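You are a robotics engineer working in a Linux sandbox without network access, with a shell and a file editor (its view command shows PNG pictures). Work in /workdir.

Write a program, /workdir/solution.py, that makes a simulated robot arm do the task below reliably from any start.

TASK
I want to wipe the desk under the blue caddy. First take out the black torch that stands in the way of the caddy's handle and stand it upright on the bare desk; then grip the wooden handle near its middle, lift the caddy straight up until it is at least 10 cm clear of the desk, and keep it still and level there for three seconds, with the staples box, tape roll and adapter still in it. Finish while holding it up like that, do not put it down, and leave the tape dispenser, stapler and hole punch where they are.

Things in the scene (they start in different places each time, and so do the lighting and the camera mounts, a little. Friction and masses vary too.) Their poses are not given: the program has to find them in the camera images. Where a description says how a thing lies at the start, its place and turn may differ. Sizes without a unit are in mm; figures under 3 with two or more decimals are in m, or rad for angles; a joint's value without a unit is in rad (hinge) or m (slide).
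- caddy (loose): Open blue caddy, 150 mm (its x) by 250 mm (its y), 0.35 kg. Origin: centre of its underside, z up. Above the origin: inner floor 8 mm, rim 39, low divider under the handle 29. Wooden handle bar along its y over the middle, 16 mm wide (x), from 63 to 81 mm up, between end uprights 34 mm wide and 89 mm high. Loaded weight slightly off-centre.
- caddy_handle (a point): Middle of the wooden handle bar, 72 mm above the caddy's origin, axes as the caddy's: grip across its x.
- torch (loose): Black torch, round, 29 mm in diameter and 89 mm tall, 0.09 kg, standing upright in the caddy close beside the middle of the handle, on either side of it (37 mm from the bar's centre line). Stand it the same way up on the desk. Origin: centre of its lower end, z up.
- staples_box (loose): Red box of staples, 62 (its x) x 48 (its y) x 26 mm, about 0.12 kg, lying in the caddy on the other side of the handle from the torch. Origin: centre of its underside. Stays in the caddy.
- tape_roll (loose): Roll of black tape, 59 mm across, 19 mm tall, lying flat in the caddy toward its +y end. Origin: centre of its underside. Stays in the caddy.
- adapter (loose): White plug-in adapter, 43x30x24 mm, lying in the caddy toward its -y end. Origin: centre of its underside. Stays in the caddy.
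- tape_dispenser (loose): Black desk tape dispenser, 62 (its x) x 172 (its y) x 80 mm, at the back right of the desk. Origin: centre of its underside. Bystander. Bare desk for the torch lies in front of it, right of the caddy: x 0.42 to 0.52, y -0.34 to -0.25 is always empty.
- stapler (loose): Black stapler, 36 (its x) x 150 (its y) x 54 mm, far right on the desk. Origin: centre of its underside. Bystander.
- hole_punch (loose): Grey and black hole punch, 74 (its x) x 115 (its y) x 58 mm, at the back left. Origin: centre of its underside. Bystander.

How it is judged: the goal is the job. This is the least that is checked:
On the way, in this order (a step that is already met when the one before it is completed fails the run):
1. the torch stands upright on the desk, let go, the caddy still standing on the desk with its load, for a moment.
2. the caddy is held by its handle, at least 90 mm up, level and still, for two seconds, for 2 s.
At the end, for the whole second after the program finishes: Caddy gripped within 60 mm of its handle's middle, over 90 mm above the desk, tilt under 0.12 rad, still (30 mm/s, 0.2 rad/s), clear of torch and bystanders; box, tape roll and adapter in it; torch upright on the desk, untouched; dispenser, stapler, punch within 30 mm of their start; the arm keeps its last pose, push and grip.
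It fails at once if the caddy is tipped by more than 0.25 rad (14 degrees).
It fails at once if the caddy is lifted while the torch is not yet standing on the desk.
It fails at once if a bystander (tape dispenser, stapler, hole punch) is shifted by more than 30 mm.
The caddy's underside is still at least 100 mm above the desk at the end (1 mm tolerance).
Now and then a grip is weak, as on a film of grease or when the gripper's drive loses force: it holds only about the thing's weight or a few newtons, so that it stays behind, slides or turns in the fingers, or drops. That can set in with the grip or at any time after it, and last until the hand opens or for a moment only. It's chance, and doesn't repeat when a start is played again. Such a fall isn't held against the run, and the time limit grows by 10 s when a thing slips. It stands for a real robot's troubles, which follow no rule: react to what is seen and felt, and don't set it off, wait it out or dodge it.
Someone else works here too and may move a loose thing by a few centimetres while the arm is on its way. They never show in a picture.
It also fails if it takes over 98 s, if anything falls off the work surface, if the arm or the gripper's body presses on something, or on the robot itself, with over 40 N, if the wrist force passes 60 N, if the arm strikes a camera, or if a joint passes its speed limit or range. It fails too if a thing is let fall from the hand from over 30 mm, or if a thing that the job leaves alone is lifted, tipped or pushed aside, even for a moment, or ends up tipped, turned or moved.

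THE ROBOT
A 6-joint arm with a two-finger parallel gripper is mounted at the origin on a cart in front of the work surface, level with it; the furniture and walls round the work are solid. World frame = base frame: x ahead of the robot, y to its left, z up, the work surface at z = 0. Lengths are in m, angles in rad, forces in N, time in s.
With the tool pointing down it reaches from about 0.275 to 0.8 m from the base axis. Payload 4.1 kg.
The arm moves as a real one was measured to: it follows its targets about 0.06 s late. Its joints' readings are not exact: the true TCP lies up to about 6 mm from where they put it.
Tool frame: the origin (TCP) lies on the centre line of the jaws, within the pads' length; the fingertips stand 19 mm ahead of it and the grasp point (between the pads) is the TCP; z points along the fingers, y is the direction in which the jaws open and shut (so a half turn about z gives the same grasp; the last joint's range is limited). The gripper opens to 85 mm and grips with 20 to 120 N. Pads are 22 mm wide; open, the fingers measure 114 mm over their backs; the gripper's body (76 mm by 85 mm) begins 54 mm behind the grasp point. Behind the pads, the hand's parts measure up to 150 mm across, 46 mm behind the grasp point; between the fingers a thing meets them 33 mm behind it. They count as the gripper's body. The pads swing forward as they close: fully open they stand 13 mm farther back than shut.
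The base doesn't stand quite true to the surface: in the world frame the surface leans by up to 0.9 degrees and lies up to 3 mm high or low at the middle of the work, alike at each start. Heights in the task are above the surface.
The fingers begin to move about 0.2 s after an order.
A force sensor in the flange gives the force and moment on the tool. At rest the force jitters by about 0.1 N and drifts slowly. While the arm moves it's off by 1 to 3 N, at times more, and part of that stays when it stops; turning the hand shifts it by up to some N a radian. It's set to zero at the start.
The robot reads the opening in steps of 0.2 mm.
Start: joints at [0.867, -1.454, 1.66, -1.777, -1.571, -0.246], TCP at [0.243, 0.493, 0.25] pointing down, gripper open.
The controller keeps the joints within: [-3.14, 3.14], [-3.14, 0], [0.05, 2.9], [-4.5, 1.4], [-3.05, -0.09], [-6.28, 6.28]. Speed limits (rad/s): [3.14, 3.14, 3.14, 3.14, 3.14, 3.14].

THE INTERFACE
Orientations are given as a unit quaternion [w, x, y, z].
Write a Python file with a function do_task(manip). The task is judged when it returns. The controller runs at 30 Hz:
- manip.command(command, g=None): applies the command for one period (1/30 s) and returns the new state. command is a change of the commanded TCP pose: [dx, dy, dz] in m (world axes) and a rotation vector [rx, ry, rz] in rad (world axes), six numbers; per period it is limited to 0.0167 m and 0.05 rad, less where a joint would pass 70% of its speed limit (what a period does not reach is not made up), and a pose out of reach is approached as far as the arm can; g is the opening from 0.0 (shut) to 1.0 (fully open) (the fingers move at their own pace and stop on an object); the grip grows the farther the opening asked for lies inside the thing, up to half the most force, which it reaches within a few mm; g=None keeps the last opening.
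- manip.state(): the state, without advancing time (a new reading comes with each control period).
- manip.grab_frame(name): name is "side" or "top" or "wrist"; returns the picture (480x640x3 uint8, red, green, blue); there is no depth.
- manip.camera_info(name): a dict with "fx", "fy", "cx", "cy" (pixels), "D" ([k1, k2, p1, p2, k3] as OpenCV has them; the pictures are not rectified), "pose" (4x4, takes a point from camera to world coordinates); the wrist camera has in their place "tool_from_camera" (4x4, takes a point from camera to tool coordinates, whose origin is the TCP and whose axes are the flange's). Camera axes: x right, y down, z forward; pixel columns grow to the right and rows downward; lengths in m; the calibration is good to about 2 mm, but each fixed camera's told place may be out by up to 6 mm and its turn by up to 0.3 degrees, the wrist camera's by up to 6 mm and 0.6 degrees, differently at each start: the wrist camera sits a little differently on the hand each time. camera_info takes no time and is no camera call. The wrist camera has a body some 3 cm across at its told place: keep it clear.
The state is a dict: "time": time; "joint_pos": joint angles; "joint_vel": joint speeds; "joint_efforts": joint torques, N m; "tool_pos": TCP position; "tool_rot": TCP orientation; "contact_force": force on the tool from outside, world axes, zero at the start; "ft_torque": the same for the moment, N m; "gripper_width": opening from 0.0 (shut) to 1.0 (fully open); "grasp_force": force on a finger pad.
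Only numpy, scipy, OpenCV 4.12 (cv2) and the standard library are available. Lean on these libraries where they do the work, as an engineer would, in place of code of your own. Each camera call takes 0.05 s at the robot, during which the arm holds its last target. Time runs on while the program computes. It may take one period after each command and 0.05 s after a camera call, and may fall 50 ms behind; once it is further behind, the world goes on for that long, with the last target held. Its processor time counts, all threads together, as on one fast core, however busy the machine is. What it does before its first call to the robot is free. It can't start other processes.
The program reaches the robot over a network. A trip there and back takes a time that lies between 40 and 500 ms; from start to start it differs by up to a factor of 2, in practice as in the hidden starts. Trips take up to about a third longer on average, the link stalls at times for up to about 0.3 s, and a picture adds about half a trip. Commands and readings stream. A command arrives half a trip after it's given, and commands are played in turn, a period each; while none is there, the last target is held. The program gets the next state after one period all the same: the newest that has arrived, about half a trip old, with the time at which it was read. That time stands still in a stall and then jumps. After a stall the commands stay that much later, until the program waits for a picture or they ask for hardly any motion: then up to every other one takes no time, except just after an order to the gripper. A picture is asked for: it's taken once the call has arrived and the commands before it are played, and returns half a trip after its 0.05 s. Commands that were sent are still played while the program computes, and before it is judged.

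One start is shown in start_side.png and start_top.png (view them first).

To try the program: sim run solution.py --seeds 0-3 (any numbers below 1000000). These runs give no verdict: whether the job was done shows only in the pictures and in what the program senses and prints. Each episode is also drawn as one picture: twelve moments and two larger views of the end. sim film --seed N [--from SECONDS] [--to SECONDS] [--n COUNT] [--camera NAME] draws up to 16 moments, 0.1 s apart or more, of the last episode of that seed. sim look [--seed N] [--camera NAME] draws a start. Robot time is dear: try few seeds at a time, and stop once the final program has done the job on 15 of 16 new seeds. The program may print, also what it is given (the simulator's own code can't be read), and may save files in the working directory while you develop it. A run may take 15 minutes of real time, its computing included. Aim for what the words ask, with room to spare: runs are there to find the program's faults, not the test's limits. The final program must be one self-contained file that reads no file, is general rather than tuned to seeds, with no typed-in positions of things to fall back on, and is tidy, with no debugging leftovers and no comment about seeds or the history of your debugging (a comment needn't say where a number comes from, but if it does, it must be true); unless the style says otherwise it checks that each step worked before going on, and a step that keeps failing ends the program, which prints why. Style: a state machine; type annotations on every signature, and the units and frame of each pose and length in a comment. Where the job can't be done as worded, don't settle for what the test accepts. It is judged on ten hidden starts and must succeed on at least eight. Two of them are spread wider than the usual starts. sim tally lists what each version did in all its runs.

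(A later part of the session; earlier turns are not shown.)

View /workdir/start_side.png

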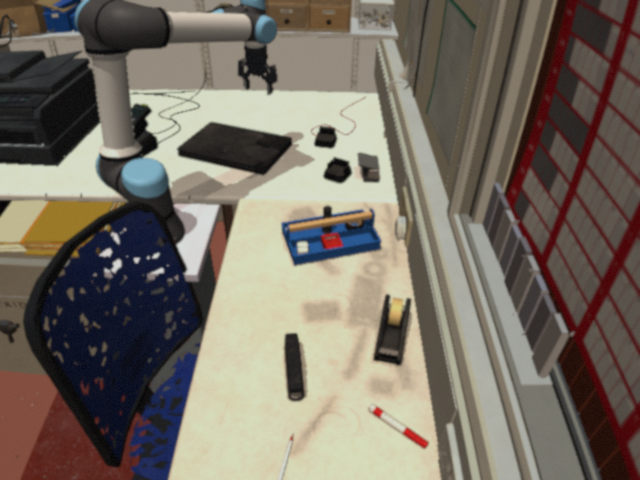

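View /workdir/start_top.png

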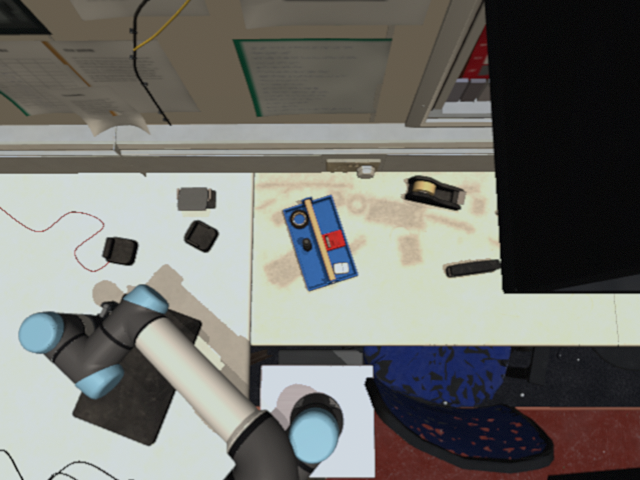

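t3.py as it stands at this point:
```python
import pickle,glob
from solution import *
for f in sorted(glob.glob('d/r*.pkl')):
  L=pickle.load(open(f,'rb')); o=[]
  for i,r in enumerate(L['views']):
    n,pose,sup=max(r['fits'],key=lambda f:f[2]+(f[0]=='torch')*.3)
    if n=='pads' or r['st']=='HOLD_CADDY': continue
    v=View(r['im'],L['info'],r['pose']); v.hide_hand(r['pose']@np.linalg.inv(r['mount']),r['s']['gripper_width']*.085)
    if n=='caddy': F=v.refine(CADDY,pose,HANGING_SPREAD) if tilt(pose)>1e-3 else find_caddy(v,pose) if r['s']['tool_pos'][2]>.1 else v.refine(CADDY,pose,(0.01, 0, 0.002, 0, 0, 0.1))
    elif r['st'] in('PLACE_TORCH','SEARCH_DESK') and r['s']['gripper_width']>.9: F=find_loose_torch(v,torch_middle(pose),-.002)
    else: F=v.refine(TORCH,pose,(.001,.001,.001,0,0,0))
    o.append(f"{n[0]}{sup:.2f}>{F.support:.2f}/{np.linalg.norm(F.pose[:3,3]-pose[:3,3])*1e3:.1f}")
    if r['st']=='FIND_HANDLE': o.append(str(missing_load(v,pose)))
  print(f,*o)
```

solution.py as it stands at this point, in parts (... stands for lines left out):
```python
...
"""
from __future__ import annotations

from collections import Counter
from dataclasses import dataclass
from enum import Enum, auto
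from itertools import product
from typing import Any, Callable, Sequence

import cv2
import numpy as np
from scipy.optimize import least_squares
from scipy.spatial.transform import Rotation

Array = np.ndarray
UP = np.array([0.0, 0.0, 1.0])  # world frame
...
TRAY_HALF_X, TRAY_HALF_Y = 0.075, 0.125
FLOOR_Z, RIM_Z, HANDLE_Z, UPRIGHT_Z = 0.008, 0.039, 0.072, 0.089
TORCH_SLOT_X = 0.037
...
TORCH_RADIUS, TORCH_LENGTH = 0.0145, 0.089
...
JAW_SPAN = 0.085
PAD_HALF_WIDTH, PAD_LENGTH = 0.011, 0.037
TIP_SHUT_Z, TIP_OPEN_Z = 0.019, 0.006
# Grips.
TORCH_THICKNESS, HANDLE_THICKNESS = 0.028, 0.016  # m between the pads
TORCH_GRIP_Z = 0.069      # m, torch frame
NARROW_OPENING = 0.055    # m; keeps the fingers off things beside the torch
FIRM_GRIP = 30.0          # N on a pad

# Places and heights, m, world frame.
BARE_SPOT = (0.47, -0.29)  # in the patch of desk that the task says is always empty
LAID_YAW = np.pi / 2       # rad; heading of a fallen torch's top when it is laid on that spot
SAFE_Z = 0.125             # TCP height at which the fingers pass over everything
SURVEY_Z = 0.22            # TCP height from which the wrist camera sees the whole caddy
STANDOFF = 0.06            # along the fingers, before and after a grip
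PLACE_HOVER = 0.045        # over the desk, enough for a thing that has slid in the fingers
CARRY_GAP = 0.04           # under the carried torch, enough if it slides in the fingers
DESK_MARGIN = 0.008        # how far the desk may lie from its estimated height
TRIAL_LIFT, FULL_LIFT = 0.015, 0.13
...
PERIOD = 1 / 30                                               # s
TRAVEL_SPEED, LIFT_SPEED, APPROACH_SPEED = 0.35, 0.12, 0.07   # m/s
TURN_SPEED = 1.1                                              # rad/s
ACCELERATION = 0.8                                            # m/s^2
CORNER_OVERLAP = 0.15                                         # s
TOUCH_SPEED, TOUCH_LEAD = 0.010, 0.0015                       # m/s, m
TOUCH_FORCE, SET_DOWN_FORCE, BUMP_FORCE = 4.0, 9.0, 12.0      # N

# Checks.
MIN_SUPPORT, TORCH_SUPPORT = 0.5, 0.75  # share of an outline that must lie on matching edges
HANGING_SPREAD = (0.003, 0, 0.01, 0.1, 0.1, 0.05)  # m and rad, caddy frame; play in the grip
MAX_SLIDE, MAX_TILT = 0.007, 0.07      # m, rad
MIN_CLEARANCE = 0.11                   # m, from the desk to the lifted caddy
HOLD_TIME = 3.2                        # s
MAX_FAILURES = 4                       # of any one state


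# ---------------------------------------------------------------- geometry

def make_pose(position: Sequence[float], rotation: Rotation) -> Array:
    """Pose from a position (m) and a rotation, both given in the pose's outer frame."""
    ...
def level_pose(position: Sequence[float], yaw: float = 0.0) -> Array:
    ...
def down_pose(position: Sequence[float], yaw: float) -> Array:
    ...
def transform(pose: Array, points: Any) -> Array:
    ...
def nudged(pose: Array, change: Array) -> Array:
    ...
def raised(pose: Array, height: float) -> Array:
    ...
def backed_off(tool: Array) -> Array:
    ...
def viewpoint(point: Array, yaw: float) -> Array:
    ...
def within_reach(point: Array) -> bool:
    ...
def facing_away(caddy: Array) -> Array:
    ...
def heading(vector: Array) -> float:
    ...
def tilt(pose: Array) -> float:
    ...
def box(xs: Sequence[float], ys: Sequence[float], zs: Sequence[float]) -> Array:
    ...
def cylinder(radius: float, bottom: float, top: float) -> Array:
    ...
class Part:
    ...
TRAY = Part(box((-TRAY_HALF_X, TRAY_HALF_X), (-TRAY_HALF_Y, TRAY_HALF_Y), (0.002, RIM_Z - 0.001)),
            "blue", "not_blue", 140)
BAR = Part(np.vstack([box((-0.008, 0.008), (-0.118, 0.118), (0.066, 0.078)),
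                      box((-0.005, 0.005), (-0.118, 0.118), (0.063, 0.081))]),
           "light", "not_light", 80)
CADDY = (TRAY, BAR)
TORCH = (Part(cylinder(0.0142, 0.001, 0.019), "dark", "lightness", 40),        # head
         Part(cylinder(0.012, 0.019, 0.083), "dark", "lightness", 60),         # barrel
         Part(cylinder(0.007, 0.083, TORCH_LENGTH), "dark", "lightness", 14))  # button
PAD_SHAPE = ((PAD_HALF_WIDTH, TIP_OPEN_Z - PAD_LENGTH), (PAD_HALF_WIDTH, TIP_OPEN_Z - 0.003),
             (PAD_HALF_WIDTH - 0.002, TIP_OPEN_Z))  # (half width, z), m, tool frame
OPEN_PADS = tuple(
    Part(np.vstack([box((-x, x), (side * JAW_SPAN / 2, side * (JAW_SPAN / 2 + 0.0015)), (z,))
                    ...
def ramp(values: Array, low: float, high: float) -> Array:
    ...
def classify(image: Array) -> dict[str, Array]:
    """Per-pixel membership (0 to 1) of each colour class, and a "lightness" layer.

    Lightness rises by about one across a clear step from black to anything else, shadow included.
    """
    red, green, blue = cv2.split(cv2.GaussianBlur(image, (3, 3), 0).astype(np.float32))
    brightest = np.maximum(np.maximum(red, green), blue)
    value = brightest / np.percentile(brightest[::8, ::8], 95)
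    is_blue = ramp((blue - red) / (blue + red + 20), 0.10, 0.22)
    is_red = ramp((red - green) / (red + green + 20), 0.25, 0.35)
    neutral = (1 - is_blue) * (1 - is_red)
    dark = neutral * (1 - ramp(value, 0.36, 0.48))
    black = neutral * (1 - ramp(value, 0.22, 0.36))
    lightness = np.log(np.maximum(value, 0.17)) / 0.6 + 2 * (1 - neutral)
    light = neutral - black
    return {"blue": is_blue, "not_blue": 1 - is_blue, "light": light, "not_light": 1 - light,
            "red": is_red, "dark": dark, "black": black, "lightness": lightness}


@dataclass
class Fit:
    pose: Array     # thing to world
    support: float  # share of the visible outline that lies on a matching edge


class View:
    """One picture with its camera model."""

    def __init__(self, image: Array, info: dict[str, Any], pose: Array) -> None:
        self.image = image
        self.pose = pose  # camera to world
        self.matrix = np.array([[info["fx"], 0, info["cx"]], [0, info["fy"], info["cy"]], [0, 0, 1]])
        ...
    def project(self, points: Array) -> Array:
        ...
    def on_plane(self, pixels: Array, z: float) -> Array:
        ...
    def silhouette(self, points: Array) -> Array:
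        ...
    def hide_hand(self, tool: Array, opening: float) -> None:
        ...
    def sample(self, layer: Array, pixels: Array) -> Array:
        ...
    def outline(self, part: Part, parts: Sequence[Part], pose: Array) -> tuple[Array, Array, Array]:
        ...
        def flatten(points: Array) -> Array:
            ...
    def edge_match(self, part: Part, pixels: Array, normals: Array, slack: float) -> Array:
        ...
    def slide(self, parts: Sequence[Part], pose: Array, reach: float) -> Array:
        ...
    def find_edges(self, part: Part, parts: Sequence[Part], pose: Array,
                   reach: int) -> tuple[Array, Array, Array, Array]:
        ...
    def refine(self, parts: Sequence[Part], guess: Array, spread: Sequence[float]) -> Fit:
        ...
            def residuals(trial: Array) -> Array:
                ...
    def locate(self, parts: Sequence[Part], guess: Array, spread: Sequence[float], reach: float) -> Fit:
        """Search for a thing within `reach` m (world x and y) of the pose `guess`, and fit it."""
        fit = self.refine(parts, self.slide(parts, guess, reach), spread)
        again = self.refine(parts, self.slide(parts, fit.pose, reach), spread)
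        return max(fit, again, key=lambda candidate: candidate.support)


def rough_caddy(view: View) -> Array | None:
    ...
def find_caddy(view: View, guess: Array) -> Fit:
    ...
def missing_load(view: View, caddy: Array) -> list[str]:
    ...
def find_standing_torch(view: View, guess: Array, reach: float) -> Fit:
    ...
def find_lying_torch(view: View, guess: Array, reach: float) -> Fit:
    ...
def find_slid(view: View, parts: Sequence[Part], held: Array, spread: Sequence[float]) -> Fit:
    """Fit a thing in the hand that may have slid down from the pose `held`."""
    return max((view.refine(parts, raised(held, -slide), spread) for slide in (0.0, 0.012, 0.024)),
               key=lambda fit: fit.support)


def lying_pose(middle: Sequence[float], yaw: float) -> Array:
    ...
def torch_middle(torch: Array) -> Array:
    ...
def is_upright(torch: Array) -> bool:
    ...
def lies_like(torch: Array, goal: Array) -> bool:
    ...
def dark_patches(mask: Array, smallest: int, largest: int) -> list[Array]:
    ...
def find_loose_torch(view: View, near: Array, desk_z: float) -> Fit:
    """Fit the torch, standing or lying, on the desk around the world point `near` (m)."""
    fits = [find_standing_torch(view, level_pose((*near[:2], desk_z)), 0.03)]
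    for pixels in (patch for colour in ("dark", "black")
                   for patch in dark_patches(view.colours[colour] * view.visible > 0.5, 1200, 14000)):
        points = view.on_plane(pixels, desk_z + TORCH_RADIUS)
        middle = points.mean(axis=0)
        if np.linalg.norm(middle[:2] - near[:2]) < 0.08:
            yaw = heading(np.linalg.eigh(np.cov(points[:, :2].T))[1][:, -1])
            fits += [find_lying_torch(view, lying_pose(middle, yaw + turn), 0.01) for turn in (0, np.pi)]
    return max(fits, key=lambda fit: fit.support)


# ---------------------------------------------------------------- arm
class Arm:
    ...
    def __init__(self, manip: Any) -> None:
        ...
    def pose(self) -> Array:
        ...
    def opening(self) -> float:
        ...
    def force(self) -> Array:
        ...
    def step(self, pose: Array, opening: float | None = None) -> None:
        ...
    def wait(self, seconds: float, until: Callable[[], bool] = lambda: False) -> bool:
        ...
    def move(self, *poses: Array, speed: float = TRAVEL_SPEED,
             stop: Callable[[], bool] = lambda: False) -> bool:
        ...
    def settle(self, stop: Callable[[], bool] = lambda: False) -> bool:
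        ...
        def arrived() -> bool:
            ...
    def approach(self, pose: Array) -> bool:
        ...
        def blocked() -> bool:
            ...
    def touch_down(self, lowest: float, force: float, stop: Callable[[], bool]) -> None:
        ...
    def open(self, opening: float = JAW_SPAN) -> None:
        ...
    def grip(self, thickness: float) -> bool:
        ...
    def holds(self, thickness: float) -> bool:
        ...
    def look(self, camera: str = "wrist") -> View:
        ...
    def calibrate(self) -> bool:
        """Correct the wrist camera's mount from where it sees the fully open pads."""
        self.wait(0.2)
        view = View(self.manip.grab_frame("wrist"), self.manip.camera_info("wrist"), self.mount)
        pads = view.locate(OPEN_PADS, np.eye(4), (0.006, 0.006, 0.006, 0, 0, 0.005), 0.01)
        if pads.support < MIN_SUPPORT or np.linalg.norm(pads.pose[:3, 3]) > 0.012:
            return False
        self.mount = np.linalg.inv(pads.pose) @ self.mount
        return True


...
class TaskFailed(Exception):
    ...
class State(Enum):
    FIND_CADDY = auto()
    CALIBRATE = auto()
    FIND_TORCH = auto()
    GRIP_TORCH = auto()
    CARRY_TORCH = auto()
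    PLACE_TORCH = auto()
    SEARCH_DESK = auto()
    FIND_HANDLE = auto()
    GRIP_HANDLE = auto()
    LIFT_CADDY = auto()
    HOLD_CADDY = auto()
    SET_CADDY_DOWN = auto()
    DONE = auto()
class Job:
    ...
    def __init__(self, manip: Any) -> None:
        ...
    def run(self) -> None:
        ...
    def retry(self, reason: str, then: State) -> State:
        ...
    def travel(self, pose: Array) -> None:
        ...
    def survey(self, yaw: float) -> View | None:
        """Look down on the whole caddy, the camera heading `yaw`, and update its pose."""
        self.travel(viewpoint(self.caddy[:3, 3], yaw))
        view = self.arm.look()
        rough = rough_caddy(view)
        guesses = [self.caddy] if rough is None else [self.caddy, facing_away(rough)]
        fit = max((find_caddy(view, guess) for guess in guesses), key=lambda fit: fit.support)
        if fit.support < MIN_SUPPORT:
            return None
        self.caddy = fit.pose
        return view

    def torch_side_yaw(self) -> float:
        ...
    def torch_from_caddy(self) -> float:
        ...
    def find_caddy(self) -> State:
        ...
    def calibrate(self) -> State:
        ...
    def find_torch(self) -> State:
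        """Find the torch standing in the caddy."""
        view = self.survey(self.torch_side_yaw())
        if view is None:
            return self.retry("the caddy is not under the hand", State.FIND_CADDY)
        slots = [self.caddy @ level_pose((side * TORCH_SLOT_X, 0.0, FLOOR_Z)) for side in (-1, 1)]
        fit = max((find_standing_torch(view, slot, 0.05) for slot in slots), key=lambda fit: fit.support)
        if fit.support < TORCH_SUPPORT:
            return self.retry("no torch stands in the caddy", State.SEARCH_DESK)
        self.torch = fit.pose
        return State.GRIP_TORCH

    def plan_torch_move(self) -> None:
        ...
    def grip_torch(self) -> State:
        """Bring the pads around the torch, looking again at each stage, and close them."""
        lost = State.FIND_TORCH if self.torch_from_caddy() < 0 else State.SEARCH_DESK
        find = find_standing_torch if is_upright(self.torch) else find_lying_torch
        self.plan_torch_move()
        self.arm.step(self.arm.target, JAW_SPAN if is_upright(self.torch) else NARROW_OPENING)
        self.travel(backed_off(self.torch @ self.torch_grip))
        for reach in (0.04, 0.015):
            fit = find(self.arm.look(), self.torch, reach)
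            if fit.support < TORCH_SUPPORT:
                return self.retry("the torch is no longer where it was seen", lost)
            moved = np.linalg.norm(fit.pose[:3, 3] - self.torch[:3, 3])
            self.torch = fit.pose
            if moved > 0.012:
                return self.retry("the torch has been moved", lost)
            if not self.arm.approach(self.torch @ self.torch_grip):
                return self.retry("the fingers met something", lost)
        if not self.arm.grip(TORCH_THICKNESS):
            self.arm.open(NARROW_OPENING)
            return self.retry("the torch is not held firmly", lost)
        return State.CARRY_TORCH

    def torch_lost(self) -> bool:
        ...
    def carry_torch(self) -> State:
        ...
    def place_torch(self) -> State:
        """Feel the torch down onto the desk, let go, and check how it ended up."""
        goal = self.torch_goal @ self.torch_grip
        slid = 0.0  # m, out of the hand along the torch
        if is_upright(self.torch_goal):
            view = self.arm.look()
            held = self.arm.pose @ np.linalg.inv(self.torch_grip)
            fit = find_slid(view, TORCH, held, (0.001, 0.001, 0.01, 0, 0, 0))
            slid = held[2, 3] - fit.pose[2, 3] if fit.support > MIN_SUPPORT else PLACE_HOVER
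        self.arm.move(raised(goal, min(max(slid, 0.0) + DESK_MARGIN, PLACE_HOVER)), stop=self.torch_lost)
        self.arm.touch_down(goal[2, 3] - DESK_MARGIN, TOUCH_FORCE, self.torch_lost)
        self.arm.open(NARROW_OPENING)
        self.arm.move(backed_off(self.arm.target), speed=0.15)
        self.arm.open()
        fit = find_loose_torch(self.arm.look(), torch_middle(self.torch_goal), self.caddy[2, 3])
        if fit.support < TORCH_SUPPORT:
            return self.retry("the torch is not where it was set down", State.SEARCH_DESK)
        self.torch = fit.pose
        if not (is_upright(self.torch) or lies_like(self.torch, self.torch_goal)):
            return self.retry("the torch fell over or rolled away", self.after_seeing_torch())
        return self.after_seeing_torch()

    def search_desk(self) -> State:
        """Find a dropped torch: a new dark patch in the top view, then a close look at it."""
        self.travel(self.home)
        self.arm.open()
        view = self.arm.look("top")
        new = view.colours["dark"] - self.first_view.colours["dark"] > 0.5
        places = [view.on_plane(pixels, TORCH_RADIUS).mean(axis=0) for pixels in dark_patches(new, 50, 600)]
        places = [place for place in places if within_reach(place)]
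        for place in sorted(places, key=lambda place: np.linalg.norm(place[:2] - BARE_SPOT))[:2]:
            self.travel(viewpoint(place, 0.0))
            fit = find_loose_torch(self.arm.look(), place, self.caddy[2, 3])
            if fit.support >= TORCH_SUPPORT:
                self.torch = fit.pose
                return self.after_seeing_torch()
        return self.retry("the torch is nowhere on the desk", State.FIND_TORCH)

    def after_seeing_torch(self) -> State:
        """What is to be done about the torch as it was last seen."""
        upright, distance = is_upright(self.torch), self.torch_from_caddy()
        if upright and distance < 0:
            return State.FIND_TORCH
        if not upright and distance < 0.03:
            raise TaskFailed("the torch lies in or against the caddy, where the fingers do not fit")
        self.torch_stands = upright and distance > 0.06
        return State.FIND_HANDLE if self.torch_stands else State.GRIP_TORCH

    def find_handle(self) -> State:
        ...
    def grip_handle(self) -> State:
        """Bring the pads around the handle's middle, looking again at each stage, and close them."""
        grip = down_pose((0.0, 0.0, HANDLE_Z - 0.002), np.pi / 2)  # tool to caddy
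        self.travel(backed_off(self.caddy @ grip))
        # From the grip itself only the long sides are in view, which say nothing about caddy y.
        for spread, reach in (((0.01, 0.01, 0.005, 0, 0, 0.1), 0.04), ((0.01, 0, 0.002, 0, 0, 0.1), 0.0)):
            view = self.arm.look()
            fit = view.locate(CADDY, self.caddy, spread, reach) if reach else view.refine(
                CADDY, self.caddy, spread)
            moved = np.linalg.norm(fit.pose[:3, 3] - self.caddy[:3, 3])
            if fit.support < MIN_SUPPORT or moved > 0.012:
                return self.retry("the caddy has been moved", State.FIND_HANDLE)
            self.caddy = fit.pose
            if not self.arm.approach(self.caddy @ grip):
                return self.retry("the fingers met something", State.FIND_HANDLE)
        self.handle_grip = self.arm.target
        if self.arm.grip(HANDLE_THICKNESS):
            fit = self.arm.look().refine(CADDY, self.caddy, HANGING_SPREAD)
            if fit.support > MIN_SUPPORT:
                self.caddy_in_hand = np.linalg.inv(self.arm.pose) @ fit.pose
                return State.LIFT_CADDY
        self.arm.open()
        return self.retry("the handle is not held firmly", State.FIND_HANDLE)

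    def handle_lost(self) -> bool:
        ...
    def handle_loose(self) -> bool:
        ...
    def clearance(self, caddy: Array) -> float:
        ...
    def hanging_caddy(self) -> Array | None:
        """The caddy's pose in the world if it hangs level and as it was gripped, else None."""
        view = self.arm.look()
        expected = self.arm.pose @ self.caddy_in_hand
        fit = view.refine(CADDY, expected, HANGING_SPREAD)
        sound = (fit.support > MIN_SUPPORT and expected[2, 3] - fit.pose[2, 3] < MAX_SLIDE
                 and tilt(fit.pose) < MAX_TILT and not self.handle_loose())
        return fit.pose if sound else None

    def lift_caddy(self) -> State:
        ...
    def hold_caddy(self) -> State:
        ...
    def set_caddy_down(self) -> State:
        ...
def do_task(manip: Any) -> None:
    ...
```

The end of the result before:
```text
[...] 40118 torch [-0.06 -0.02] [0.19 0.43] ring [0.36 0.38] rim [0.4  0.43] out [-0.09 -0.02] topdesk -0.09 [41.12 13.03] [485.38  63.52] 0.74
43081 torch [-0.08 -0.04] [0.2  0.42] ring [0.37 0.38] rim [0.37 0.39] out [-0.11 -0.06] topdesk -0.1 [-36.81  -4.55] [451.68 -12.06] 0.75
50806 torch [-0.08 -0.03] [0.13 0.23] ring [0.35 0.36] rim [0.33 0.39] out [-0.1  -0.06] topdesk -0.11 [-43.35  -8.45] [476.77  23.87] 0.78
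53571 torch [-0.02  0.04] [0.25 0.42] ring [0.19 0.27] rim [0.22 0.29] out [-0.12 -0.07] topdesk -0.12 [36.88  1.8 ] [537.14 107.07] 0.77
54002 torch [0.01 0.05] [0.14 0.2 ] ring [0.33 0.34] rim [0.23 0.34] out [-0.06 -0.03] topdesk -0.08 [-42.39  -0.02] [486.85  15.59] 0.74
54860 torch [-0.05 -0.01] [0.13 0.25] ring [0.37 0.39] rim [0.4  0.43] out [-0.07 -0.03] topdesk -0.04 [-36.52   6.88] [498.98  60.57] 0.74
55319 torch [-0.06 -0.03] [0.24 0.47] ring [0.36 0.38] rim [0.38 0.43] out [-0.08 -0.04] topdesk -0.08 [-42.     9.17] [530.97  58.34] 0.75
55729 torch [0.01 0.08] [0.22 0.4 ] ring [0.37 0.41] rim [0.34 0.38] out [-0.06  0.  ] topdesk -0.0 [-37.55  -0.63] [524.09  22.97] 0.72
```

```bash
cd /workdir; python3 - <<'E'
s=open('solution.py').read()
def rep(a,b):
    global s
    assert s.count(a)==1,a
    s=s.replace(a,b)
def cut(a,b,new):
    global s
    i=s.index(a); j=s.index(b,i); s=s[:i]+new+s[j:]
rep('0.10, 0.22)','0.08, 0.18)'); rep('0.36, 0.48)','0.40, 0.54)')
rep('(0.47, -0.29)  #','(0.47, -0.295)  #')
rep('MAX_FAILURES = 4','MAX_FAILURES = 5')
cut('MIN_SUPPORT, TORCH_SUPPORT','HANGING_SPREAD','''LOOSE_SUPPORT, CADDY_SUPPORT, TORCH_SUPPORT = 0.5, 0.62, 0.75  # least share of an outline on edges
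''')
rep('pads.support < MIN_SUPPORT','pads.support < LOOSE_SUPPORT'); rep('fit.support > MIN_SUPPORT else PLACE_HOVER','fit.support > LOOSE_SUPPORT else PLACE_HOVER')
s=s.replace('MIN_SUPPORT','CADDY_SUPPORT')
rep('fit = view.refine(CADDY, expected, HANGING_SPREAD)','fit = find_slid(view, CADDY, expected, HANGING_SPREAD)')
cut('        slots = [','        if fit.support < TORCH_SUPPORT','''        slots = [self.caddy @ level_pose((side * TORCH_SLOT_X, y, FLOOR_Z))
                 for side in (-1, 1) for y in (-0.05, 0.0, 0.05)]
        fit = best_fit(find_standing_torch(view, slot, 0.03) for slot in slots)
''')
cut('        if not (is_upright(self.torch) or lies_like','    def search_desk','''        following = self.after_seeing_torch()
        laid_out = not is_upright(self.torch_goal) and lies_like(self.torch, self.torch_goal)
        if self.torch_stands or laid_out:
            return following
        return self.retry("the torch did not stay as it was set down", following)

''')
rep('''        if not upright and distance < 0.03:
''','''        if not upright and distance < TORCH_ROOM:
''')
rep('distance > 0.06','distance > TORCH_ROOM')
rep('MIN_CLEARANCE =','TORCH_ROOM = 0.03                      # m, from the tray to the middle of a torch that is clear of it\nMIN_CLEARANCE =')
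rep('''class View:''','''def best_fit(fits: Iterable[Fit]) -> Fit:
    return max(fits, key=lambda fit: fit.support)


class View:''')
rep('Callable, Sequence','Callable, Iterable, Sequence')
rep('max(fit, again, key=lambda candidate: candidate.support)','best_fit((fit, again))')
rep('''max((view.refine(parts, raised(held, -slide), spread) for slide in (0.0, 0.012, 0.024)),
               key=lambda fit: fit.support)''','best_fit(view.refine(parts, raised(held, -slide), spread) for slide in (0.0, 0.012, 0.024))')
rep('''    return max(fits, key=lambda fit: fit.support)


# ---''','''    return best_fit(fits)


# ---''')
rep('max((find_caddy(view, guess) for guess in guesses), key=lambda fit: fit.support)','best_fit(find_caddy(view, guess) for guess in guesses)')
open('solution.py','w').write(s)
E
python3 t3.py | cut -c1-220; cat -n solution.py | sed -n '1,75p;330,900p'
```

```text
d/r27910.pkl t1.00>1.00/0.4 t0.95>0.80/2.2 t0.96>0.76/1.3 t1.00>1.00/0.2 t1.00>1.00/1.6 c0.90>0.90/0.4 [] c0.87>0.87/0.2 c0.95>0.95/0.1 c0.96>0.96/0.1 c0.96>0.96/0.1 c0.96>0.96/0.1
d/r28010.pkl t1.00>1.00/0.4 t0.98>0.84/2.4 t0.87>0.69/1.5 t1.00>1.00/0.1 t1.00>1.00/0.8 c0.92>0.93/0.3 [] c0.92>0.92/0.2 c0.90>0.96/0.1 c0.90>0.95/0.1 c0.90>0.95/0.1 c0.88>0.95/0.1 c0.92>0.93/0.3 [] c0.91>0.92/0.2 c0.90>
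d/r29229.pkl t1.00>1.00/0.1 t1.00>1.00/1.5 t1.00>1.00/1.6 t1.00>1.00/0.2 t1.00>1.00/1.1 c0.93>0.93/0.2 [] c0.91>0.91/0.1 c0.97>0.97/0.1 c0.97>0.97/0.1 c0.99>0.99/0.1 c0.89>0.89/0.2 [] c0.88>0.88/0.1 c0.93>0.93/0.1 c0.97>
d/r29908.pkl t1.00>1.00/0.8 t1.00>1.00/2.1 t0.96>0.99/2.2 t1.00>1.00/0.2 t1.00>1.00/2.5 c0.83>0.90/0.3 [] c0.89>0.91/0.1 c0.85>0.77/0.6 c0.94>0.96/0.1 c0.92>0.96/0.1 c0.95>0.99/0.1
d/r30434.pkl t1.00>1.00/2.2 t1.00>1.00/0.4 t0.97>1.00/0.5 t1.00>1.00/0.2 t1.00>1.00/0.6 c0.87>0.93/0.1 [] c0.77>0.90/1.7 c0.72>0.92/0.1 c0.83>0.95/0.1 c0.83>0.94/0.1 c0.74>0.95/0.2
d/r31080.pkl t1.00>1.00/7.0 t0.98>1.00/4.5 t0.97>0.99/3.3 t1.00>1.00/0.0 t1.00>1.00/0.3 c0.93>0.93/0.2 [] c0.89>0.89/0.2 c0.95>0.95/0.1 c0.95>0.95/0.1 c0.96>0.96/0.1 c0.95>0.95/0.1
d/r33663.pkl t1.00>1.00/3.3 t1.00>0.97/0.0 t0.99>0.97/0.2 t1.00>1.00/0.1 t1.00>1.00/1.0 c0.92>0.93/0.2 [] c0.90>0.91/0.2 c0.83>0.81/0.1 c0.99>0.99/0.1 c0.99>0.99/0.1 c0.99>0.99/0.1
d/r35052.pkl t1.00>1.00/2.2 t1.00>1.00/0.2 t1.00>1.00/0.5 t1.00>1.00/0.2 t1.00>1.00/0.7 c0.93>0.93/0.2 [] c0.92>0.92/0.1 c0.93>0.93/0.1 c0.95>0.95/0.1 c0.95>0.95/0.1 c0.95>0.95/0.1
d/r38223.pkl t1.00>1.00/8.0 t1.00>1.00/2.5 t1.00>0.99/1.8 t1.00>1.00/9.1 t1.00>1.00/2.5 t1.00>1.00/2.1 t1.00>1.00/0.1 t1.00>1.00/0.4 c0.88>0.93/0.2 [] c0.80>0.86/0.2 c0.83>0.92/0.8 c0.91>1.00/0.0 c0.91>1.00/0.0 c0.91>1.0
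d/r40118.pkl t1.00>1.00/0.4 t1.00>1.00/0.2 t0.99>1.00/0.5 t0.98>1.00/0.0 t1.00>1.00/0.5 c0.88>0.93/0.1 [] c0.85>0.90/0.2 c0.79>0.98/0.1 c0.83>0.98/0.1 c0.83>0.99/0.2 c0.75>0.99/0.2
d/r43081.pkl t1.00>1.00/0.6 t1.00>1.00/0.1 t1.00>0.97/0.3 t1.00>1.00/0.2 t1.00>1.00/0.5 c0.92>0.92/0.2 [] c0.90>0.89/0.1 c0.91>0.91/0.0 c0.97>0.97/0.1 c0.99>0.99/0.1 c0.97>0.97/0.1
d/r50806.pkl t1.00>1.00/0.8 t1.00>1.00/2.1 t1.00>1.00/1.6 t1.00>1.00/0.2 t1.00>1.00/0.4 c0.93>0.93/0.2 [] c0.93>0.94/0.1 c0.94>0.94/0.1 c0.96>0.96/0.1 c0.96>0.96/0.1 c0.96>0.96/0.1
d/r53571.pkl t1.00>1.00/0.7 t1.00>1.00/1.2 t1.00>1.00/0.5 t1.00>1.00/1.1 t0.92>1.00/0.6 c0.84>0.89/0.2 [] c0.79>0.84/0.1 c0.86>0.94/0.0 c0.86>0.91/0.1 c0.86>0.91/0.1 c0.86>0.91/0.0
d/r54002.pkl t1.00>1.00/0.1 t1.00>1.00/1.5 t1.00>1.00/0.4 t1.00>1.00/0.3 t1.00>1.00/1.9 t1.00>1.00/0.9 t1.00>1.00/0.2 t1.00>1.00/0.7 c0.93>0.93/0.3 [] c0.90>0.90/0.1 c0.96>0.96/0.0 c0.96>0.96/0.1 c0.96>0.96/0.1 c0.96>0.9
d/r54860.pkl t1.00>1.00/2.5 t1.00>1.00/0.9 t0.99>1.00/0.9 t1.00>1.00/0.3 t0.96>1.00/1.3 t0.88>0.94/1.6 t0.97>1.00/0.3 t0.99>1.00/0.7 t0.92>0.94/0.1 t0.82>0.90/0.1 t0.97>0.97/0.5 c0.83>0.93/0.2 [] c0.69>0.83/0.1 c0.60>0.9
d/r55319.pkl t1.00>1.00/5.2 t1.00>1.00/1.1 t0.97>1.00/1.5 t1.00>1.00/0.2 t1.00>1.00/0.2 c0.87>0.93/0.0 [] c0.73>0.79/0.3 c0.86>0.96/0.1 c0.89>0.97/0.1 c0.89>0.97/0.1 c0.89>0.97/0.1
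d/r55729.pkl t1.00>1.00/12.3 t0.98>1.00/4.1 t0.99>1.00/3.0 t1.00>1.00/0.1 t1.00>1.00/0.1 c0.87>0.93/0.3 [] c0.77>0.85/0.4 c0.80>0.91/0.1 c0.87>0.94/0.1 c0.87>0.95/0.1 c0.86>0.95/0.1
     1	"""Take the torch out of the desk caddy, stand it on the desk, then lift the caddy and hold it.
     2	
     3	Units: lengths in m, angles in rad, forces in N, times in s, image positions in pixels (px).
     4	Frames: world (robot base, z up), tool (origin at the TCP, z along the fingers, y across the
     5	jaws), camera (x right, y down, z ahead), and each thing's own frame as the task describes it.
     6	A pose is a 4x4 matrix that takes points from a thing's frame to the world frame, unless its
     7	comment names other frames.
     8	"""
     9	from __future__ import annotations
    10	
    11	from collections import Counter
    12	from dataclasses import dataclass
    13	from enum import Enum, auto
    14	from itertools import product
    15	from typing import Any, Callable, Iterable, Sequence
    16	
    17	import cv2
    18	import numpy as np
    19	from scipy.optimize import least_squares
    20	from scipy.spatial.transform import Rotation
    21	
    22	Array = np.ndarray
    23	UP = np.array([0.0, 0.0, 1.0])  # world frame
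    24	
    25	# Caddy, m, caddy frame.
    26	TRAY_HALF_X, TRAY_HALF_Y = 0.075, 0.125
    27	FLOOR_Z, RIM_Z, HANDLE_Z, UPRIGHT_Z = 0.008, 0.039, 0.072, 0.089
    28	TORCH_SLOT_X = 0.037
    29	# Torch, m, torch frame.
    30	TORCH_RADIUS, TORCH_LENGTH = 0.0145, 0.089
    31	# Hand, m, tool frame.
    32	JAW_SPAN = 0.085
    33	PAD_HALF_WIDTH, PAD_LENGTH = 0.011, 0.037
    34	TIP_SHUT_Z, TIP_OPEN_Z = 0.019, 0.006
    35	
    36	# Grips.
    37	TORCH_THICKNESS, HANDLE_THICKNESS = 0.028, 0.016  # m between the pads
    38	TORCH_GRIP_Z = 0.069      # m, torch frame
    39	NARROW_OPENING = 0.055    # m; keeps the fingers off things beside the torch
    40	FIRM_GRIP = 30.0          # N on a pad
    41	
    42	# Places and heights, m, world frame.
    43	BARE_SPOT = (0.47, -0.295)  # in the patch of desk that the task says is always empty
    44	LAID_YAW = np.pi / 2       # rad; heading of a fallen torch's top when it is laid on that spot
    45	SAFE_Z = 0.125             # TCP height at which the fingers pass over everything
    46	SURVEY_Z = 0.22            # TCP height from which the wrist camera sees the whole caddy
    47	STANDOFF = 0.06            # along the fingers, before and after a grip
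    48	PLACE_HOVER = 0.045        # over the desk, enough for a thing that has slid in the fingers
    49	CARRY_GAP = 0.04           # under the carried torch, enough if it slides in the fingers
    50	DESK_MARGIN = 0.008        # how far the desk may lie from its estimated height
    51	TRIAL_LIFT, FULL_LIFT = 0.015, 0.13
    52	
    53	# Motion.
    54	PERIOD = 1 / 30                                               # s
    55	TRAVEL_SPEED, LIFT_SPEED, APPROACH_SPEED = 0.35, 0.12, 0.07   # m/s
    56	TURN_SPEED = 1.1                                              # rad/s
    57	ACCELERATION = 0.8                                            # m/s^2
    58	CORNER_OVERLAP = 0.15                                         # s
    59	TOUCH_SPEED, TOUCH_LEAD = 0.010, 0.0015                       # m/s, m
    60	TOUCH_FORCE, SET_DOWN_FORCE, BUMP_FORCE = 4.0, 9.0, 12.0      # N
    61	
    62	# Checks.
    63	LOOSE_SUPPORT, CADDY_SUPPORT, TORCH_SUPPORT = 0.5, 0.62, 0.75  # least share of an outline on edges
    64	HANGING_SPREAD = (0.003, 0, 0.01, 0.1, 0.1, 0.05)  # m and rad, caddy frame; play in the grip
    65	MAX_SLIDE, MAX_TILT = 0.007, 0.07      # m, rad
    66	TORCH_ROOM = 0.03                      # m, from the tray to the middle of a torch that is clear of it
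    67	MIN_CLEARANCE = 0.11                   # m, from the desk to the lifted caddy
    68	HOLD_TIME = 3.2                        # s
    69	MAX_FAILURES = 5                       # of any one state
    70	
    71	
    72	# ---------------------------------------------------------------- geometry
    73	
    74	def make_pose(position: Sequence[float], rotation: Rotation) -> Array:
    75	    """Pose from a position (m) and a rotation, both given in the pose's outer frame."""
   330	        for reach in (12, 7, 4, 3):
   331	            pose = nudged(guess, state * spread)
   332	            points, edges, normals, found = map(np.concatenate, zip(
   333	                *(self.find_edges(part, parts, pose, reach) for part in parts)))
   334	            if len(points) < 15:
   335	                return Fit(guess, 0.0)
   336	
   337	            def residuals(trial: Array) -> Array:
   338	                pixels = self.project(transform(nudged(guess, trial * spread), points))
   339	                return np.r_[np.sum((pixels - edges) * normals, axis=1), trial]
   340	
   341	            state = least_squares(residuals, state, loss="soft_l1", f_scale=0.7, ftol=1e-3,
   342	                                  max_nfev=12).x
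   343	        return Fit(nudged(guess, state * spread), float(found.mean()))
   344	
   345	    def locate(self, parts: Sequence[Part], guess: Array, spread: Sequence[float], reach: float) -> Fit:
   346	        """Search for a thing within `reach` m (world x and y) of the pose `guess`, and fit it."""
   347	        fit = self.refine(parts, self.slide(parts, guess, reach), spread)
   348	        again = self.refine(parts, self.slide(parts, fit.pose, reach), spread)
   349	        return best_fit((fit, again))
   350	
   351	
   352	def rough_caddy(view: View) -> Array | None:
   353	    """Caddy pose from the blue patch on the desk whose size fits the tray best."""
   354	    blue = (view.colours["blue"] > 0.5).astype(np.uint8)
   355	    gap = int(0.03 * view.matrix[0, 0] / view.pose[2, 3]) | 1  # px; bridges the handle
   356	    blue = cv2.morphologyEx(blue, cv2.MORPH_CLOSE, np.ones((gap, gap), np.uint8))
   357	    best, best_error = None, 0.09  # m, summed over width and length
   358	    for contour in cv2.findContours(blue, cv2.RETR_EXTERNAL, cv2.CHAIN_APPROX_SIMPLE)[0]:
   359	        if cv2.contourArea(contour) < 1500:
   360	            continue
   361	        rim = view.on_plane(contour[:, 0], RIM_Z)[:, :2].astype(np.float32)
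   362	        centre, (width, length), degrees = cv2.minAreaRect(rim)
   363	        if width > length:
   364	            width, length, degrees = length, width, degrees + 90
   365	        error = abs(width - 2 * TRAY_HALF_X) + abs(length - 2 * TRAY_HALF_Y)
   366	        if error < best_error:
   367	            best, best_error = level_pose((*centre, 0.0), np.radians(degrees)), error
   368	    return best
   369	
   370	
   371	def find_caddy(view: View, guess: Array) -> Fit:
   372	    """Fit the caddy standing on the desk within a few centimetres of the pose `guess`."""
   373	    return view.locate(CADDY, guess, (0.01, 0.01, 0.01, 0, 0, 0.1), 0.04)
   374	
   375	
   376	def missing_load(view: View, caddy: Array) -> list[str]:
   377	    """Names of the things whose colour does not show in the tray of the caddy at pose `caddy`."""
   378	    tray = view.silhouette(transform(caddy, TRAY.vertices * (0.92, 0.95, 1.0)))
   379	    tray &= ~view.silhouette(transform(caddy, BAR.vertices * (1.4, 1.0, 1.0)))
   380	    load = {"staples box": "red", "tape roll": "dark", "adapter": "light"}
   381	    return [name for name, colour in load.items() if view.colours[colour][tray].mean() < 0.004]
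   382	
   383	
   384	def find_standing_torch(view: View, guess: Array, reach: float) -> Fit:
   385	    """Fit the torch standing at the height of the pose `guess`, within `reach` m of it."""
   386	    return view.locate(TORCH, guess, (0.01, 0.01, 0, 0, 0, 0), reach)
   387	
   388	
   389	def find_lying_torch(view: View, guess: Array, reach: float) -> Fit:
   390	    """Fit the torch lying within `reach` m of the pose `guess`, which is a lying_pose."""
   391	    return view.locate(TORCH, guess, (0, 0.01, 0.01, 0.2, 0, 0), reach)
   392	
   393	
   394	def find_slid(view: View, parts: Sequence[Part], held: Array, spread: Sequence[float]) -> Fit:
   395	    """Fit a thing in the hand that may have slid down from the pose `held`."""
   396	    return best_fit(view.refine(parts, raised(held, -slide), spread) for slide in (0.0, 0.012, 0.024))
   397	
   398	
   399	def lying_pose(middle: Sequence[float], yaw: float) -> Array:
   400	    """Pose of the torch lying with its middle at `middle` (m, world), its top heading `yaw`."""
   401	    turn = Rotation.from_euler("yz", [np.pi / 2, yaw])
   402	    return make_pose(middle, turn) @ level_pose((0.0, 0.0, -TORCH_LENGTH / 2))
   403	
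   404	
   405	def torch_middle(torch: Array) -> Array:
   406	    """Middle (m, world) of the torch at pose `torch`."""
   407	    return transform(torch, (0.0, 0.0, TORCH_LENGTH / 2))
   408	
   409	
   410	def is_upright(torch: Array) -> bool:
   411	    return tilt(torch) < 0.1
   412	
   413	
   414	def lies_like(torch: Array, goal: Array) -> bool:
   415	    """Whether two torch poses agree to a few centimetres and roughly in direction."""
   416	    return bool(np.linalg.norm(torch_middle(torch) - torch_middle(goal)) < 0.04
   417	                and torch[:3, 2] @ goal[:3, 2] > 0.9)
   418	
   419	
   420	def dark_patches(mask: Array, smallest: int, largest: int) -> list[Array]:
   421	    """Pixels of each connected patch of `mask` with an area (px) in the given range."""
   422	    mask = cv2.morphologyEx(mask.astype(np.uint8), cv2.MORPH_OPEN, np.ones((5, 5), np.uint8))
   423	    count, labels, stats, _ = cv2.connectedComponentsWithStats(mask)
   424	    return [np.argwhere(labels == label)[:, ::-1] for label in range(1, count)
   425	            if smallest <= stats[label, cv2.CC_STAT_AREA] <= largest]
   426	
   427	
   428	def find_loose_torch(view: View, near: Array, desk_z: float) -> Fit:
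   429	    """Fit the torch, standing or lying, on the desk around the world point `near` (m)."""
   430	    fits = [find_standing_torch(view, level_pose((*near[:2], desk_z)), 0.03)]
   431	    for pixels in (patch for colour in ("dark", "black")
   432	                   for patch in dark_patches(view.colours[colour] * view.visible > 0.5, 1200, 14000)):
   433	        points = view.on_plane(pixels, desk_z + TORCH_RADIUS)
   434	        middle = points.mean(axis=0)
   435	        if np.linalg.norm(middle[:2] - near[:2]) < 0.08:
   436	            yaw = heading(np.linalg.eigh(np.cov(points[:, :2].T))[1][:, -1])
   437	            fits += [find_lying_torch(view, lying_pose(middle, yaw + turn), 0.01) for turn in (0, np.pi)]
   438	    return best_fit(fits)
   439	
   440	
   441	# ---------------------------------------------------------------- arm
   442	
   443	class Arm:
   444	    """Streams motions to the robot and takes pictures. Tool poses are tool to world."""
   445	
   446	    def __init__(self, manip: Any) -> None:
   447	        self.manip = manip
   448	        self.state = manip.state()
   449	        self.target = self.pose
   450	        self.mount = np.array(manip.camera_info("wrist")["tool_from_camera"])  # camera to tool
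   451	
   452	    @property
   453	    def pose(self) -> Array:
   454	        """Measured tool pose."""
   455	        return make_pose(self.state["tool_pos"], Rotation.from_quat(np.roll(self.state["tool_rot"], -1)))
   456	
   457	    @property
   458	    def opening(self) -> float:
   459	        """Distance between the pads, m."""
   460	        return self.state["gripper_width"] * JAW_SPAN
   461	
   462	    @property
   463	    def force(self) -> Array:
   464	        """Outside force on the tool, N, world frame."""
   465	        return np.asarray(self.state["contact_force"])
   466	
   467	    def step(self, pose: Array, opening: float | None = None) -> None:
   468	        """Command a tool pose, and optionally an opening (m), for one period."""
   469	        turn = Rotation.from_matrix(pose[:3, :3] @ self.target[:3, :3].T).as_rotvec()
< truncated lines 233-421 >
...iddle = (start[:3, 3] + pose[:3, 3]) / 2
   659	            route.insert(int(start[2, 3] < SAFE_Z),
   660	                         down_pose((*middle[:2], max(middle[2], SAFE_Z)), float(np.mean(yaws))))
   661	        self.arm.move(*route, pose)
   662	
   663	    def survey(self, yaw: float) -> View | None:
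   664	        """Look down on the whole caddy, the camera heading `yaw`, and update its pose."""
   665	        self.travel(viewpoint(self.caddy[:3, 3], yaw))
   666	        view = self.arm.look()
   667	        rough = rough_caddy(view)
   668	        guesses = [self.caddy] if rough is None else [self.caddy, facing_away(rough)]
   669	        fit = best_fit(find_caddy(view, guess) for guess in guesses)
   670	        if fit.support < CADDY_SUPPORT:
   671	            return None
   672	        self.caddy = fit.pose
   673	        return view
   674	
   675	    def torch_side_yaw(self) -> float:
   676	        """Heading from the handle toward the side of the caddy that the torch is on."""
   677	        side = transform(np.linalg.inv(self.caddy), self.torch[:3, 3])[0]
   678	        return heading(np.sign(side) * self.caddy[:, 0])
   679	
   680	    def torch_from_caddy(self) -> float:
   681	        """How far the torch's middle is outside the tray, m; negative inside."""
   682	        middle = transform(np.linalg.inv(self.caddy), torch_middle(self.torch))
   683	        return float(np.max(np.abs(middle[:2]) - (TRAY_HALF_X, TRAY_HALF_Y)))
   684	
   685	    def find_caddy(self) -> State:
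   686	        """Place the caddy roughly from the top camera, and the torch opposite the red box."""
   687	        if self.failures:
   688	            self.travel(self.home)
   689	        view = self.arm.look("top") if self.failures else self.first_view
   690	        rough = rough_caddy(view)
   691	        if rough is None:
   692	            return self.retry("the top camera does not show the caddy", State.FIND_CADDY)
   693	        self.caddy = facing_away(rough)
   694	        if self.torch_stands:
   695	            return State.FIND_HANDLE
   696	        red = [view.colours["red"][view.silhouette(transform(self.caddy, box(
   697	            (0, side * TRAY_HALF_X), (-TRAY_HALF_Y, TRAY_HALF_Y), (RIM_Z,))))].sum() for side in (-1, 1)]
   698	        self.torch = self.caddy @ level_pose((np.sign(red[0] - red[1]) * TORCH_SLOT_X, 0.0, FLOOR_Z))
   699	        return State.FIND_TORCH if self.calibrated else State.CALIBRATE
   700	
   701	    def calibrate(self) -> State:
   702	        """Find the wrist camera's true mount, with the desk behind the pads."""
   703	        pose = viewpoint(self.caddy[:3, 3], self.torch_side_yaw())
   704	        self.travel(raised(pose, 0.03 * self.failures[State.CALIBRATE]))
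   705	        self.calibrated = self.arm.calibrate()
   706	        if not self.calibrated:
   707	            return self.retry("the wrist camera does not show the pads", State.CALIBRATE)
   708	        return State.FIND_TORCH
   709	
   710	    def find_torch(self) -> State:
   711	        """Find the torch standing in the caddy."""
   712	        view = self.survey(self.torch_side_yaw())
   713	        if view is None:
   714	            return self.retry("the caddy is not under the hand", State.FIND_CADDY)
   715	        slots = [self.caddy @ level_pose((side * TORCH_SLOT_X, y, FLOOR_Z))
   716	                 for side in (-1, 1) for y in (-0.05, 0.0, 0.05)]
   717	        fit = best_fit(find_standing_torch(view, slot, 0.03) for slot in slots)
   718	        if fit.support < TORCH_SUPPORT:
   719	            return self.retry("no torch stands in the caddy", State.SEARCH_DESK)
   720	        self.torch = fit.pose
   721	        return State.GRIP_TORCH
   722	
   723	    def plan_torch_move(self) -> None:
   724	        """Choose the grip on the torch and where it goes.
   725	
   726	        A standing torch goes straight to the bare spot. A lying one is first laid on that spot,
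   727	        where there is room to take it at a slant and swing it upright.
   728	        """
   729	        spot = np.array([*BARE_SPOT, self.caddy[2, 3]])
   730	        if is_upright(self.torch):
   731	            yaw = self.torch_side_yaw() if self.torch_from_caddy() < 0 else heading(self.arm.target[:, 0])
   732	            self.torch = level_pose(self.torch[:3, 3], yaw)
   733	            self.torch_grip = down_pose((0.0, 0.0, TORCH_GRIP_Z), 0.0)
   734	            self.torch_goal = level_pose(spot, yaw)
   735	            return
   736	        laid = lying_pose(spot + TORCH_RADIUS * UP, LAID_YAW)
   737	        if lies_like(self.torch, laid):
   738	            self.torch_grip = make_pose((-0.012, 0.0, 0.062), Rotation.from_euler("y", 3 * np.pi / 4))
   739	            self.torch_goal = level_pose(spot, LAID_YAW)
   740	        else:
   741	            self.torch_grip = make_pose((-0.008, 0.0, 0.042), Rotation.from_euler("y", np.pi / 2))
   742	            if abs(heading((self.torch @ self.torch_grip)[:, 0])) > np.pi / 2:
   743	                self.torch_grip = nudged(self.torch_grip, np.array([0, 0, 0, 0, 0, np.pi]))
   744	            self.torch_goal = laid
   745	
   746	    def grip_torch(self) -> State:
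   747	        """Bring the pads around the torch, looking again at each stage, and close them."""
   748	        lost = State.FIND_TORCH if self.torch_from_caddy() < 0 else State.SEARCH_DESK
   749	        find = find_standing_torch if is_upright(self.torch) else find_lying_torch
   750	        self.plan_torch_move()
   751	        self.arm.step(self.arm.target, JAW_SPAN if is_upright(self.torch) else NARROW_OPENING)
   752	        self.travel(backed_off(self.torch @ self.torch_grip))
   753	        for reach in (0.04, 0.015):
   754	            fit = find(self.arm.look(), self.torch, reach)
   755	            if fit.support < TORCH_SUPPORT:
   756	                return self.retry("the torch is no longer where it was seen", lost)
   757	            moved = np.linalg.norm(fit.pose[:3, 3] - self.torch[:3, 3])
   758	            self.torch = fit.pose
   759	            if moved > 0.012:
   760	                return self.retry("the torch has been moved", lost)
   761	            if not self.arm.approach(self.torch @ self.torch_grip):
   762	                return self.retry("the fingers met something", lost)
   763	        if not self.arm.grip(TORCH_THICKNESS):
   764	            self.arm.open(NARROW_OPENING)
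   765	            return self.retry("the torch is not held firmly", lost)
   766	        return State.CARRY_TORCH
   767	
   768	    def torch_lost(self) -> bool:
   769	        return not self.arm.holds(TORCH_THICKNESS)
   770	
   771	    def carry_torch(self) -> State:
   772	        """Lift the torch clear of what lies on its way and take it over the bare spot."""
   773	        start, goal = self.arm.target, self.torch_goal @ self.torch_grip
   774	        across = transform(np.linalg.inv(self.caddy), [start[:3, 3], goal[:3, 3]])[:, 0]
   775	        away_from_handle = across[1] / across[0] > 1 and is_upright(self.torch)
   776	        clearance = (RIM_Z if away_from_handle else UPRIGHT_Z) + CARRY_GAP
   777	        height = goal[2, 3] + clearance
   778	        self.arm.move(raised(start, height - start[2, 3]), raised(goal, clearance),
   779	                      raised(goal, PLACE_HOVER), stop=self.torch_lost)
   780	        if not self.torch_lost():
   781	            return State.PLACE_TORCH
   782	        left_behind = self.torch_from_caddy() < 0 and np.linalg.norm(
   783	            self.arm.pose[:2, 3] - start[:2, 3]) < 0.03
   784	        self.arm.move(raised(self.arm.target, 0.03))
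   785	        self.arm.open()
   786	        return self.retry("the torch slipped out", State.FIND_TORCH if left_behind else State.SEARCH_DESK)
   787	
   788	    def place_torch(self) -> State:
   789	        """Feel the torch down onto the desk, let go, and check how it ended up."""
   790	        goal = self.torch_goal @ self.torch_grip
   791	        slid = 0.0  # m, out of the hand along the torch
   792	        if is_upright(self.torch_goal):
   793	            view = self.arm.look()
   794	            held = self.arm.pose @ np.linalg.inv(self.torch_grip)
   795	            fit = find_slid(view, TORCH, held, (0.001, 0.001, 0.01, 0, 0, 0))
   796	            slid = held[2, 3] - fit.pose[2, 3] if fit.support > LOOSE_SUPPORT else PLACE_HOVER
   797	        self.arm.move(raised(goal, min(max(slid, 0.0) + DESK_MARGIN, PLACE_HOVER)), stop=self.torch_lost)
   798	        self.arm.touch_down(goal[2, 3] - DESK_MARGIN, TOUCH_FORCE, self.torch_lost)
   799	        self.arm.open(NARROW_OPENING)
   800	        self.arm.move(backed_off(self.arm.target), speed=0.15)
   801	        self.arm.open()
   802	        fit = find_loose_torch(self.arm.look(), torch_middle(self.torch_goal), self.caddy[2, 3])
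   803	        if fit.support < TORCH_SUPPORT:
   804	            return self.retry("the torch is not where it was set down", State.SEARCH_DESK)
   805	        self.torch = fit.pose
   806	        following = self.after_seeing_torch()
   807	        laid_out = not is_upright(self.torch_goal) and lies_like(self.torch, self.torch_goal)
   808	        if self.torch_stands or laid_out:
   809	            return following
   810	        return self.retry("the torch did not stay as it was set down", following)
   811	
   812	    def search_desk(self) -> State:
   813	        """Find a dropped torch: a new dark patch in the top view, then a close look at it."""
   814	        self.travel(self.home)
   815	        self.arm.open()
   816	        view = self.arm.look("top")
   817	        new = view.colours["dark"] - self.first_view.colours["dark"] > 0.5
   818	        places = [view.on_plane(pixels, TORCH_RADIUS).mean(axis=0) for pixels in dark_patches(new, 50, 600)]
   819	        places = [place for place in places if within_reach(place)]
   820	        for place in sorted(places, key=lambda place: np.linalg.norm(place[:2] - BARE_SPOT))[:2]:
   821	            self.travel(viewpoint(place, 0.0))
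   822	            fit = find_loose_torch(self.arm.look(), place, self.caddy[2, 3])
   823	            if fit.support >= TORCH_SUPPORT:
   824	                self.torch = fit.pose
   825	                return self.after_seeing_torch()
   826	        return self.retry("the torch is nowhere on the desk", State.FIND_TORCH)
   827	
   828	    def after_seeing_torch(self) -> State:
   829	        """What is to be done about the torch as it was last seen."""
   830	        upright, distance = is_upright(self.torch), self.torch_from_caddy()
   831	        if upright and distance < 0:
   832	            return State.FIND_TORCH
   833	        if not upright and distance < TORCH_ROOM:
   834	            raise TaskFailed("the torch lies in or against the caddy, where the fingers do not fit")
   835	        self.torch_stands = upright and distance > TORCH_ROOM
   836	        return State.FIND_HANDLE if self.torch_stands else State.GRIP_TORCH
   837	
   838	    def find_handle(self) -> State:
   839	        """Measure the caddy afresh, looking along its handle, and see that its load is in it."""
   840	        view = self.survey(heading(self.caddy[:, 1]))
   841	        if view is None:
   842	            return self.retry("the caddy is not under the hand", State.FIND_CADDY)
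   843	        missing = missing_load(view, self.caddy)
   844	        if missing:
   845	            return self.retry(f"the caddy lacks its {' and '.join(missing)}", State.FIND_HANDLE)
   846	        return State.GRIP_HANDLE
   847	
   848	    def grip_handle(self) -> State:
   849	        """Bring the pads around the handle's middle, looking again at each stage, and close them."""
   850	        grip = down_pose((0.0, 0.0, HANDLE_Z - 0.002), np.pi / 2)  # tool to caddy
   851	        self.travel(backed_off(self.caddy @ grip))
   852	        # From the grip itself only the long sides are in view, which say nothing about caddy y.
   853	        for spread, reach in (((0.01, 0.01, 0.005, 0, 0, 0.1), 0.04), ((0.01, 0, 0.002, 0, 0, 0.1), 0.0)):
   854	            view = self.arm.look()
   855	            fit = view.locate(CADDY, self.caddy, spread, reach) if reach else view.refine(
   856	                CADDY, self.caddy, spread)
   857	            moved = np.linalg.norm(fit.pose[:3, 3] - self.caddy[:3, 3])
   858	            if fit.support < CADDY_SUPPORT or moved > 0.012:
   859	                return self.retry("the caddy has been moved", State.FIND_HANDLE)
   860	            self.caddy = fit.pose
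   861	            if not self.arm.approach(self.caddy @ grip):
   862	                return self.retry("the fingers met something", State.FIND_HANDLE)
   863	        self.handle_grip = self.arm.target
   864	        if self.arm.grip(HANDLE_THICKNESS):
   865	            fit = self.arm.look().refine(CADDY, self.caddy, HANGING_SPREAD)
   866	            if fit.support > CADDY_SUPPORT:
   867	                self.caddy_in_hand = np.linalg.inv(self.arm.pose) @ fit.pose
   868	                return State.LIFT_CADDY
   869	        self.arm.open()
   870	        return self.retry("the handle is not held firmly", State.FIND_HANDLE)
   871	
   872	    def handle_lost(self) -> bool:
   873	        return not self.arm.holds(HANDLE_THICKNESS)
   874	
   875	    def handle_loose(self) -> bool:
   876	        return self.handle_lost() or self.arm.state["grasp_force"] < FIRM_GRIP / 2
   877	
   878	    def clearance(self, caddy: Array) -> float:
   879	        """Height over the desk (m) of the lowest corner of the caddy at pose `caddy`."""
   880	        return float(transform(caddy, TRAY.vertices)[:, 2].min() - self.caddy[2, 3])
   881	
   882	    def hanging_caddy(self) -> Array | None:
   883	        """The caddy's pose in the world if it hangs level and as it was gripped, else None."""
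   884	        view = self.arm.look()
   885	        expected = self.arm.pose @ self.caddy_in_hand
   886	        fit = find_slid(view, CADDY, expected, HANGING_SPREAD)
   887	        sound = (fit.support > CADDY_SUPPORT and expected[2, 3] - fit.pose[2, 3] < MAX_SLIDE
   888	                 and tilt(fit.pose) < MAX_TILT and not self.handle_loose())
   889	        return fit.pose if sound else None
   890	
   891	    def lift_caddy(self) -> State:
   892	        """Lift straight up, first just off the desk to see that the caddy comes along."""
   893	        for height in (TRIAL_LIFT, FULL_LIFT):
   894	            lifted = self.arm.move(raised(self.handle_grip, height), speed=LIFT_SPEED, stop=self.handle_loose)
   895	            if not lifted or self.hanging_caddy() is None:
   896	                return self.retry("the caddy slipped", State.SET_CADDY_DOWN)
   897	        return State.HOLD_CADDY
   898	
   899	    def hold_caddy(self) -> State:
   900	        """Keep watch until the caddy has hung still, level and high enough for HOLD_TIME."""
```

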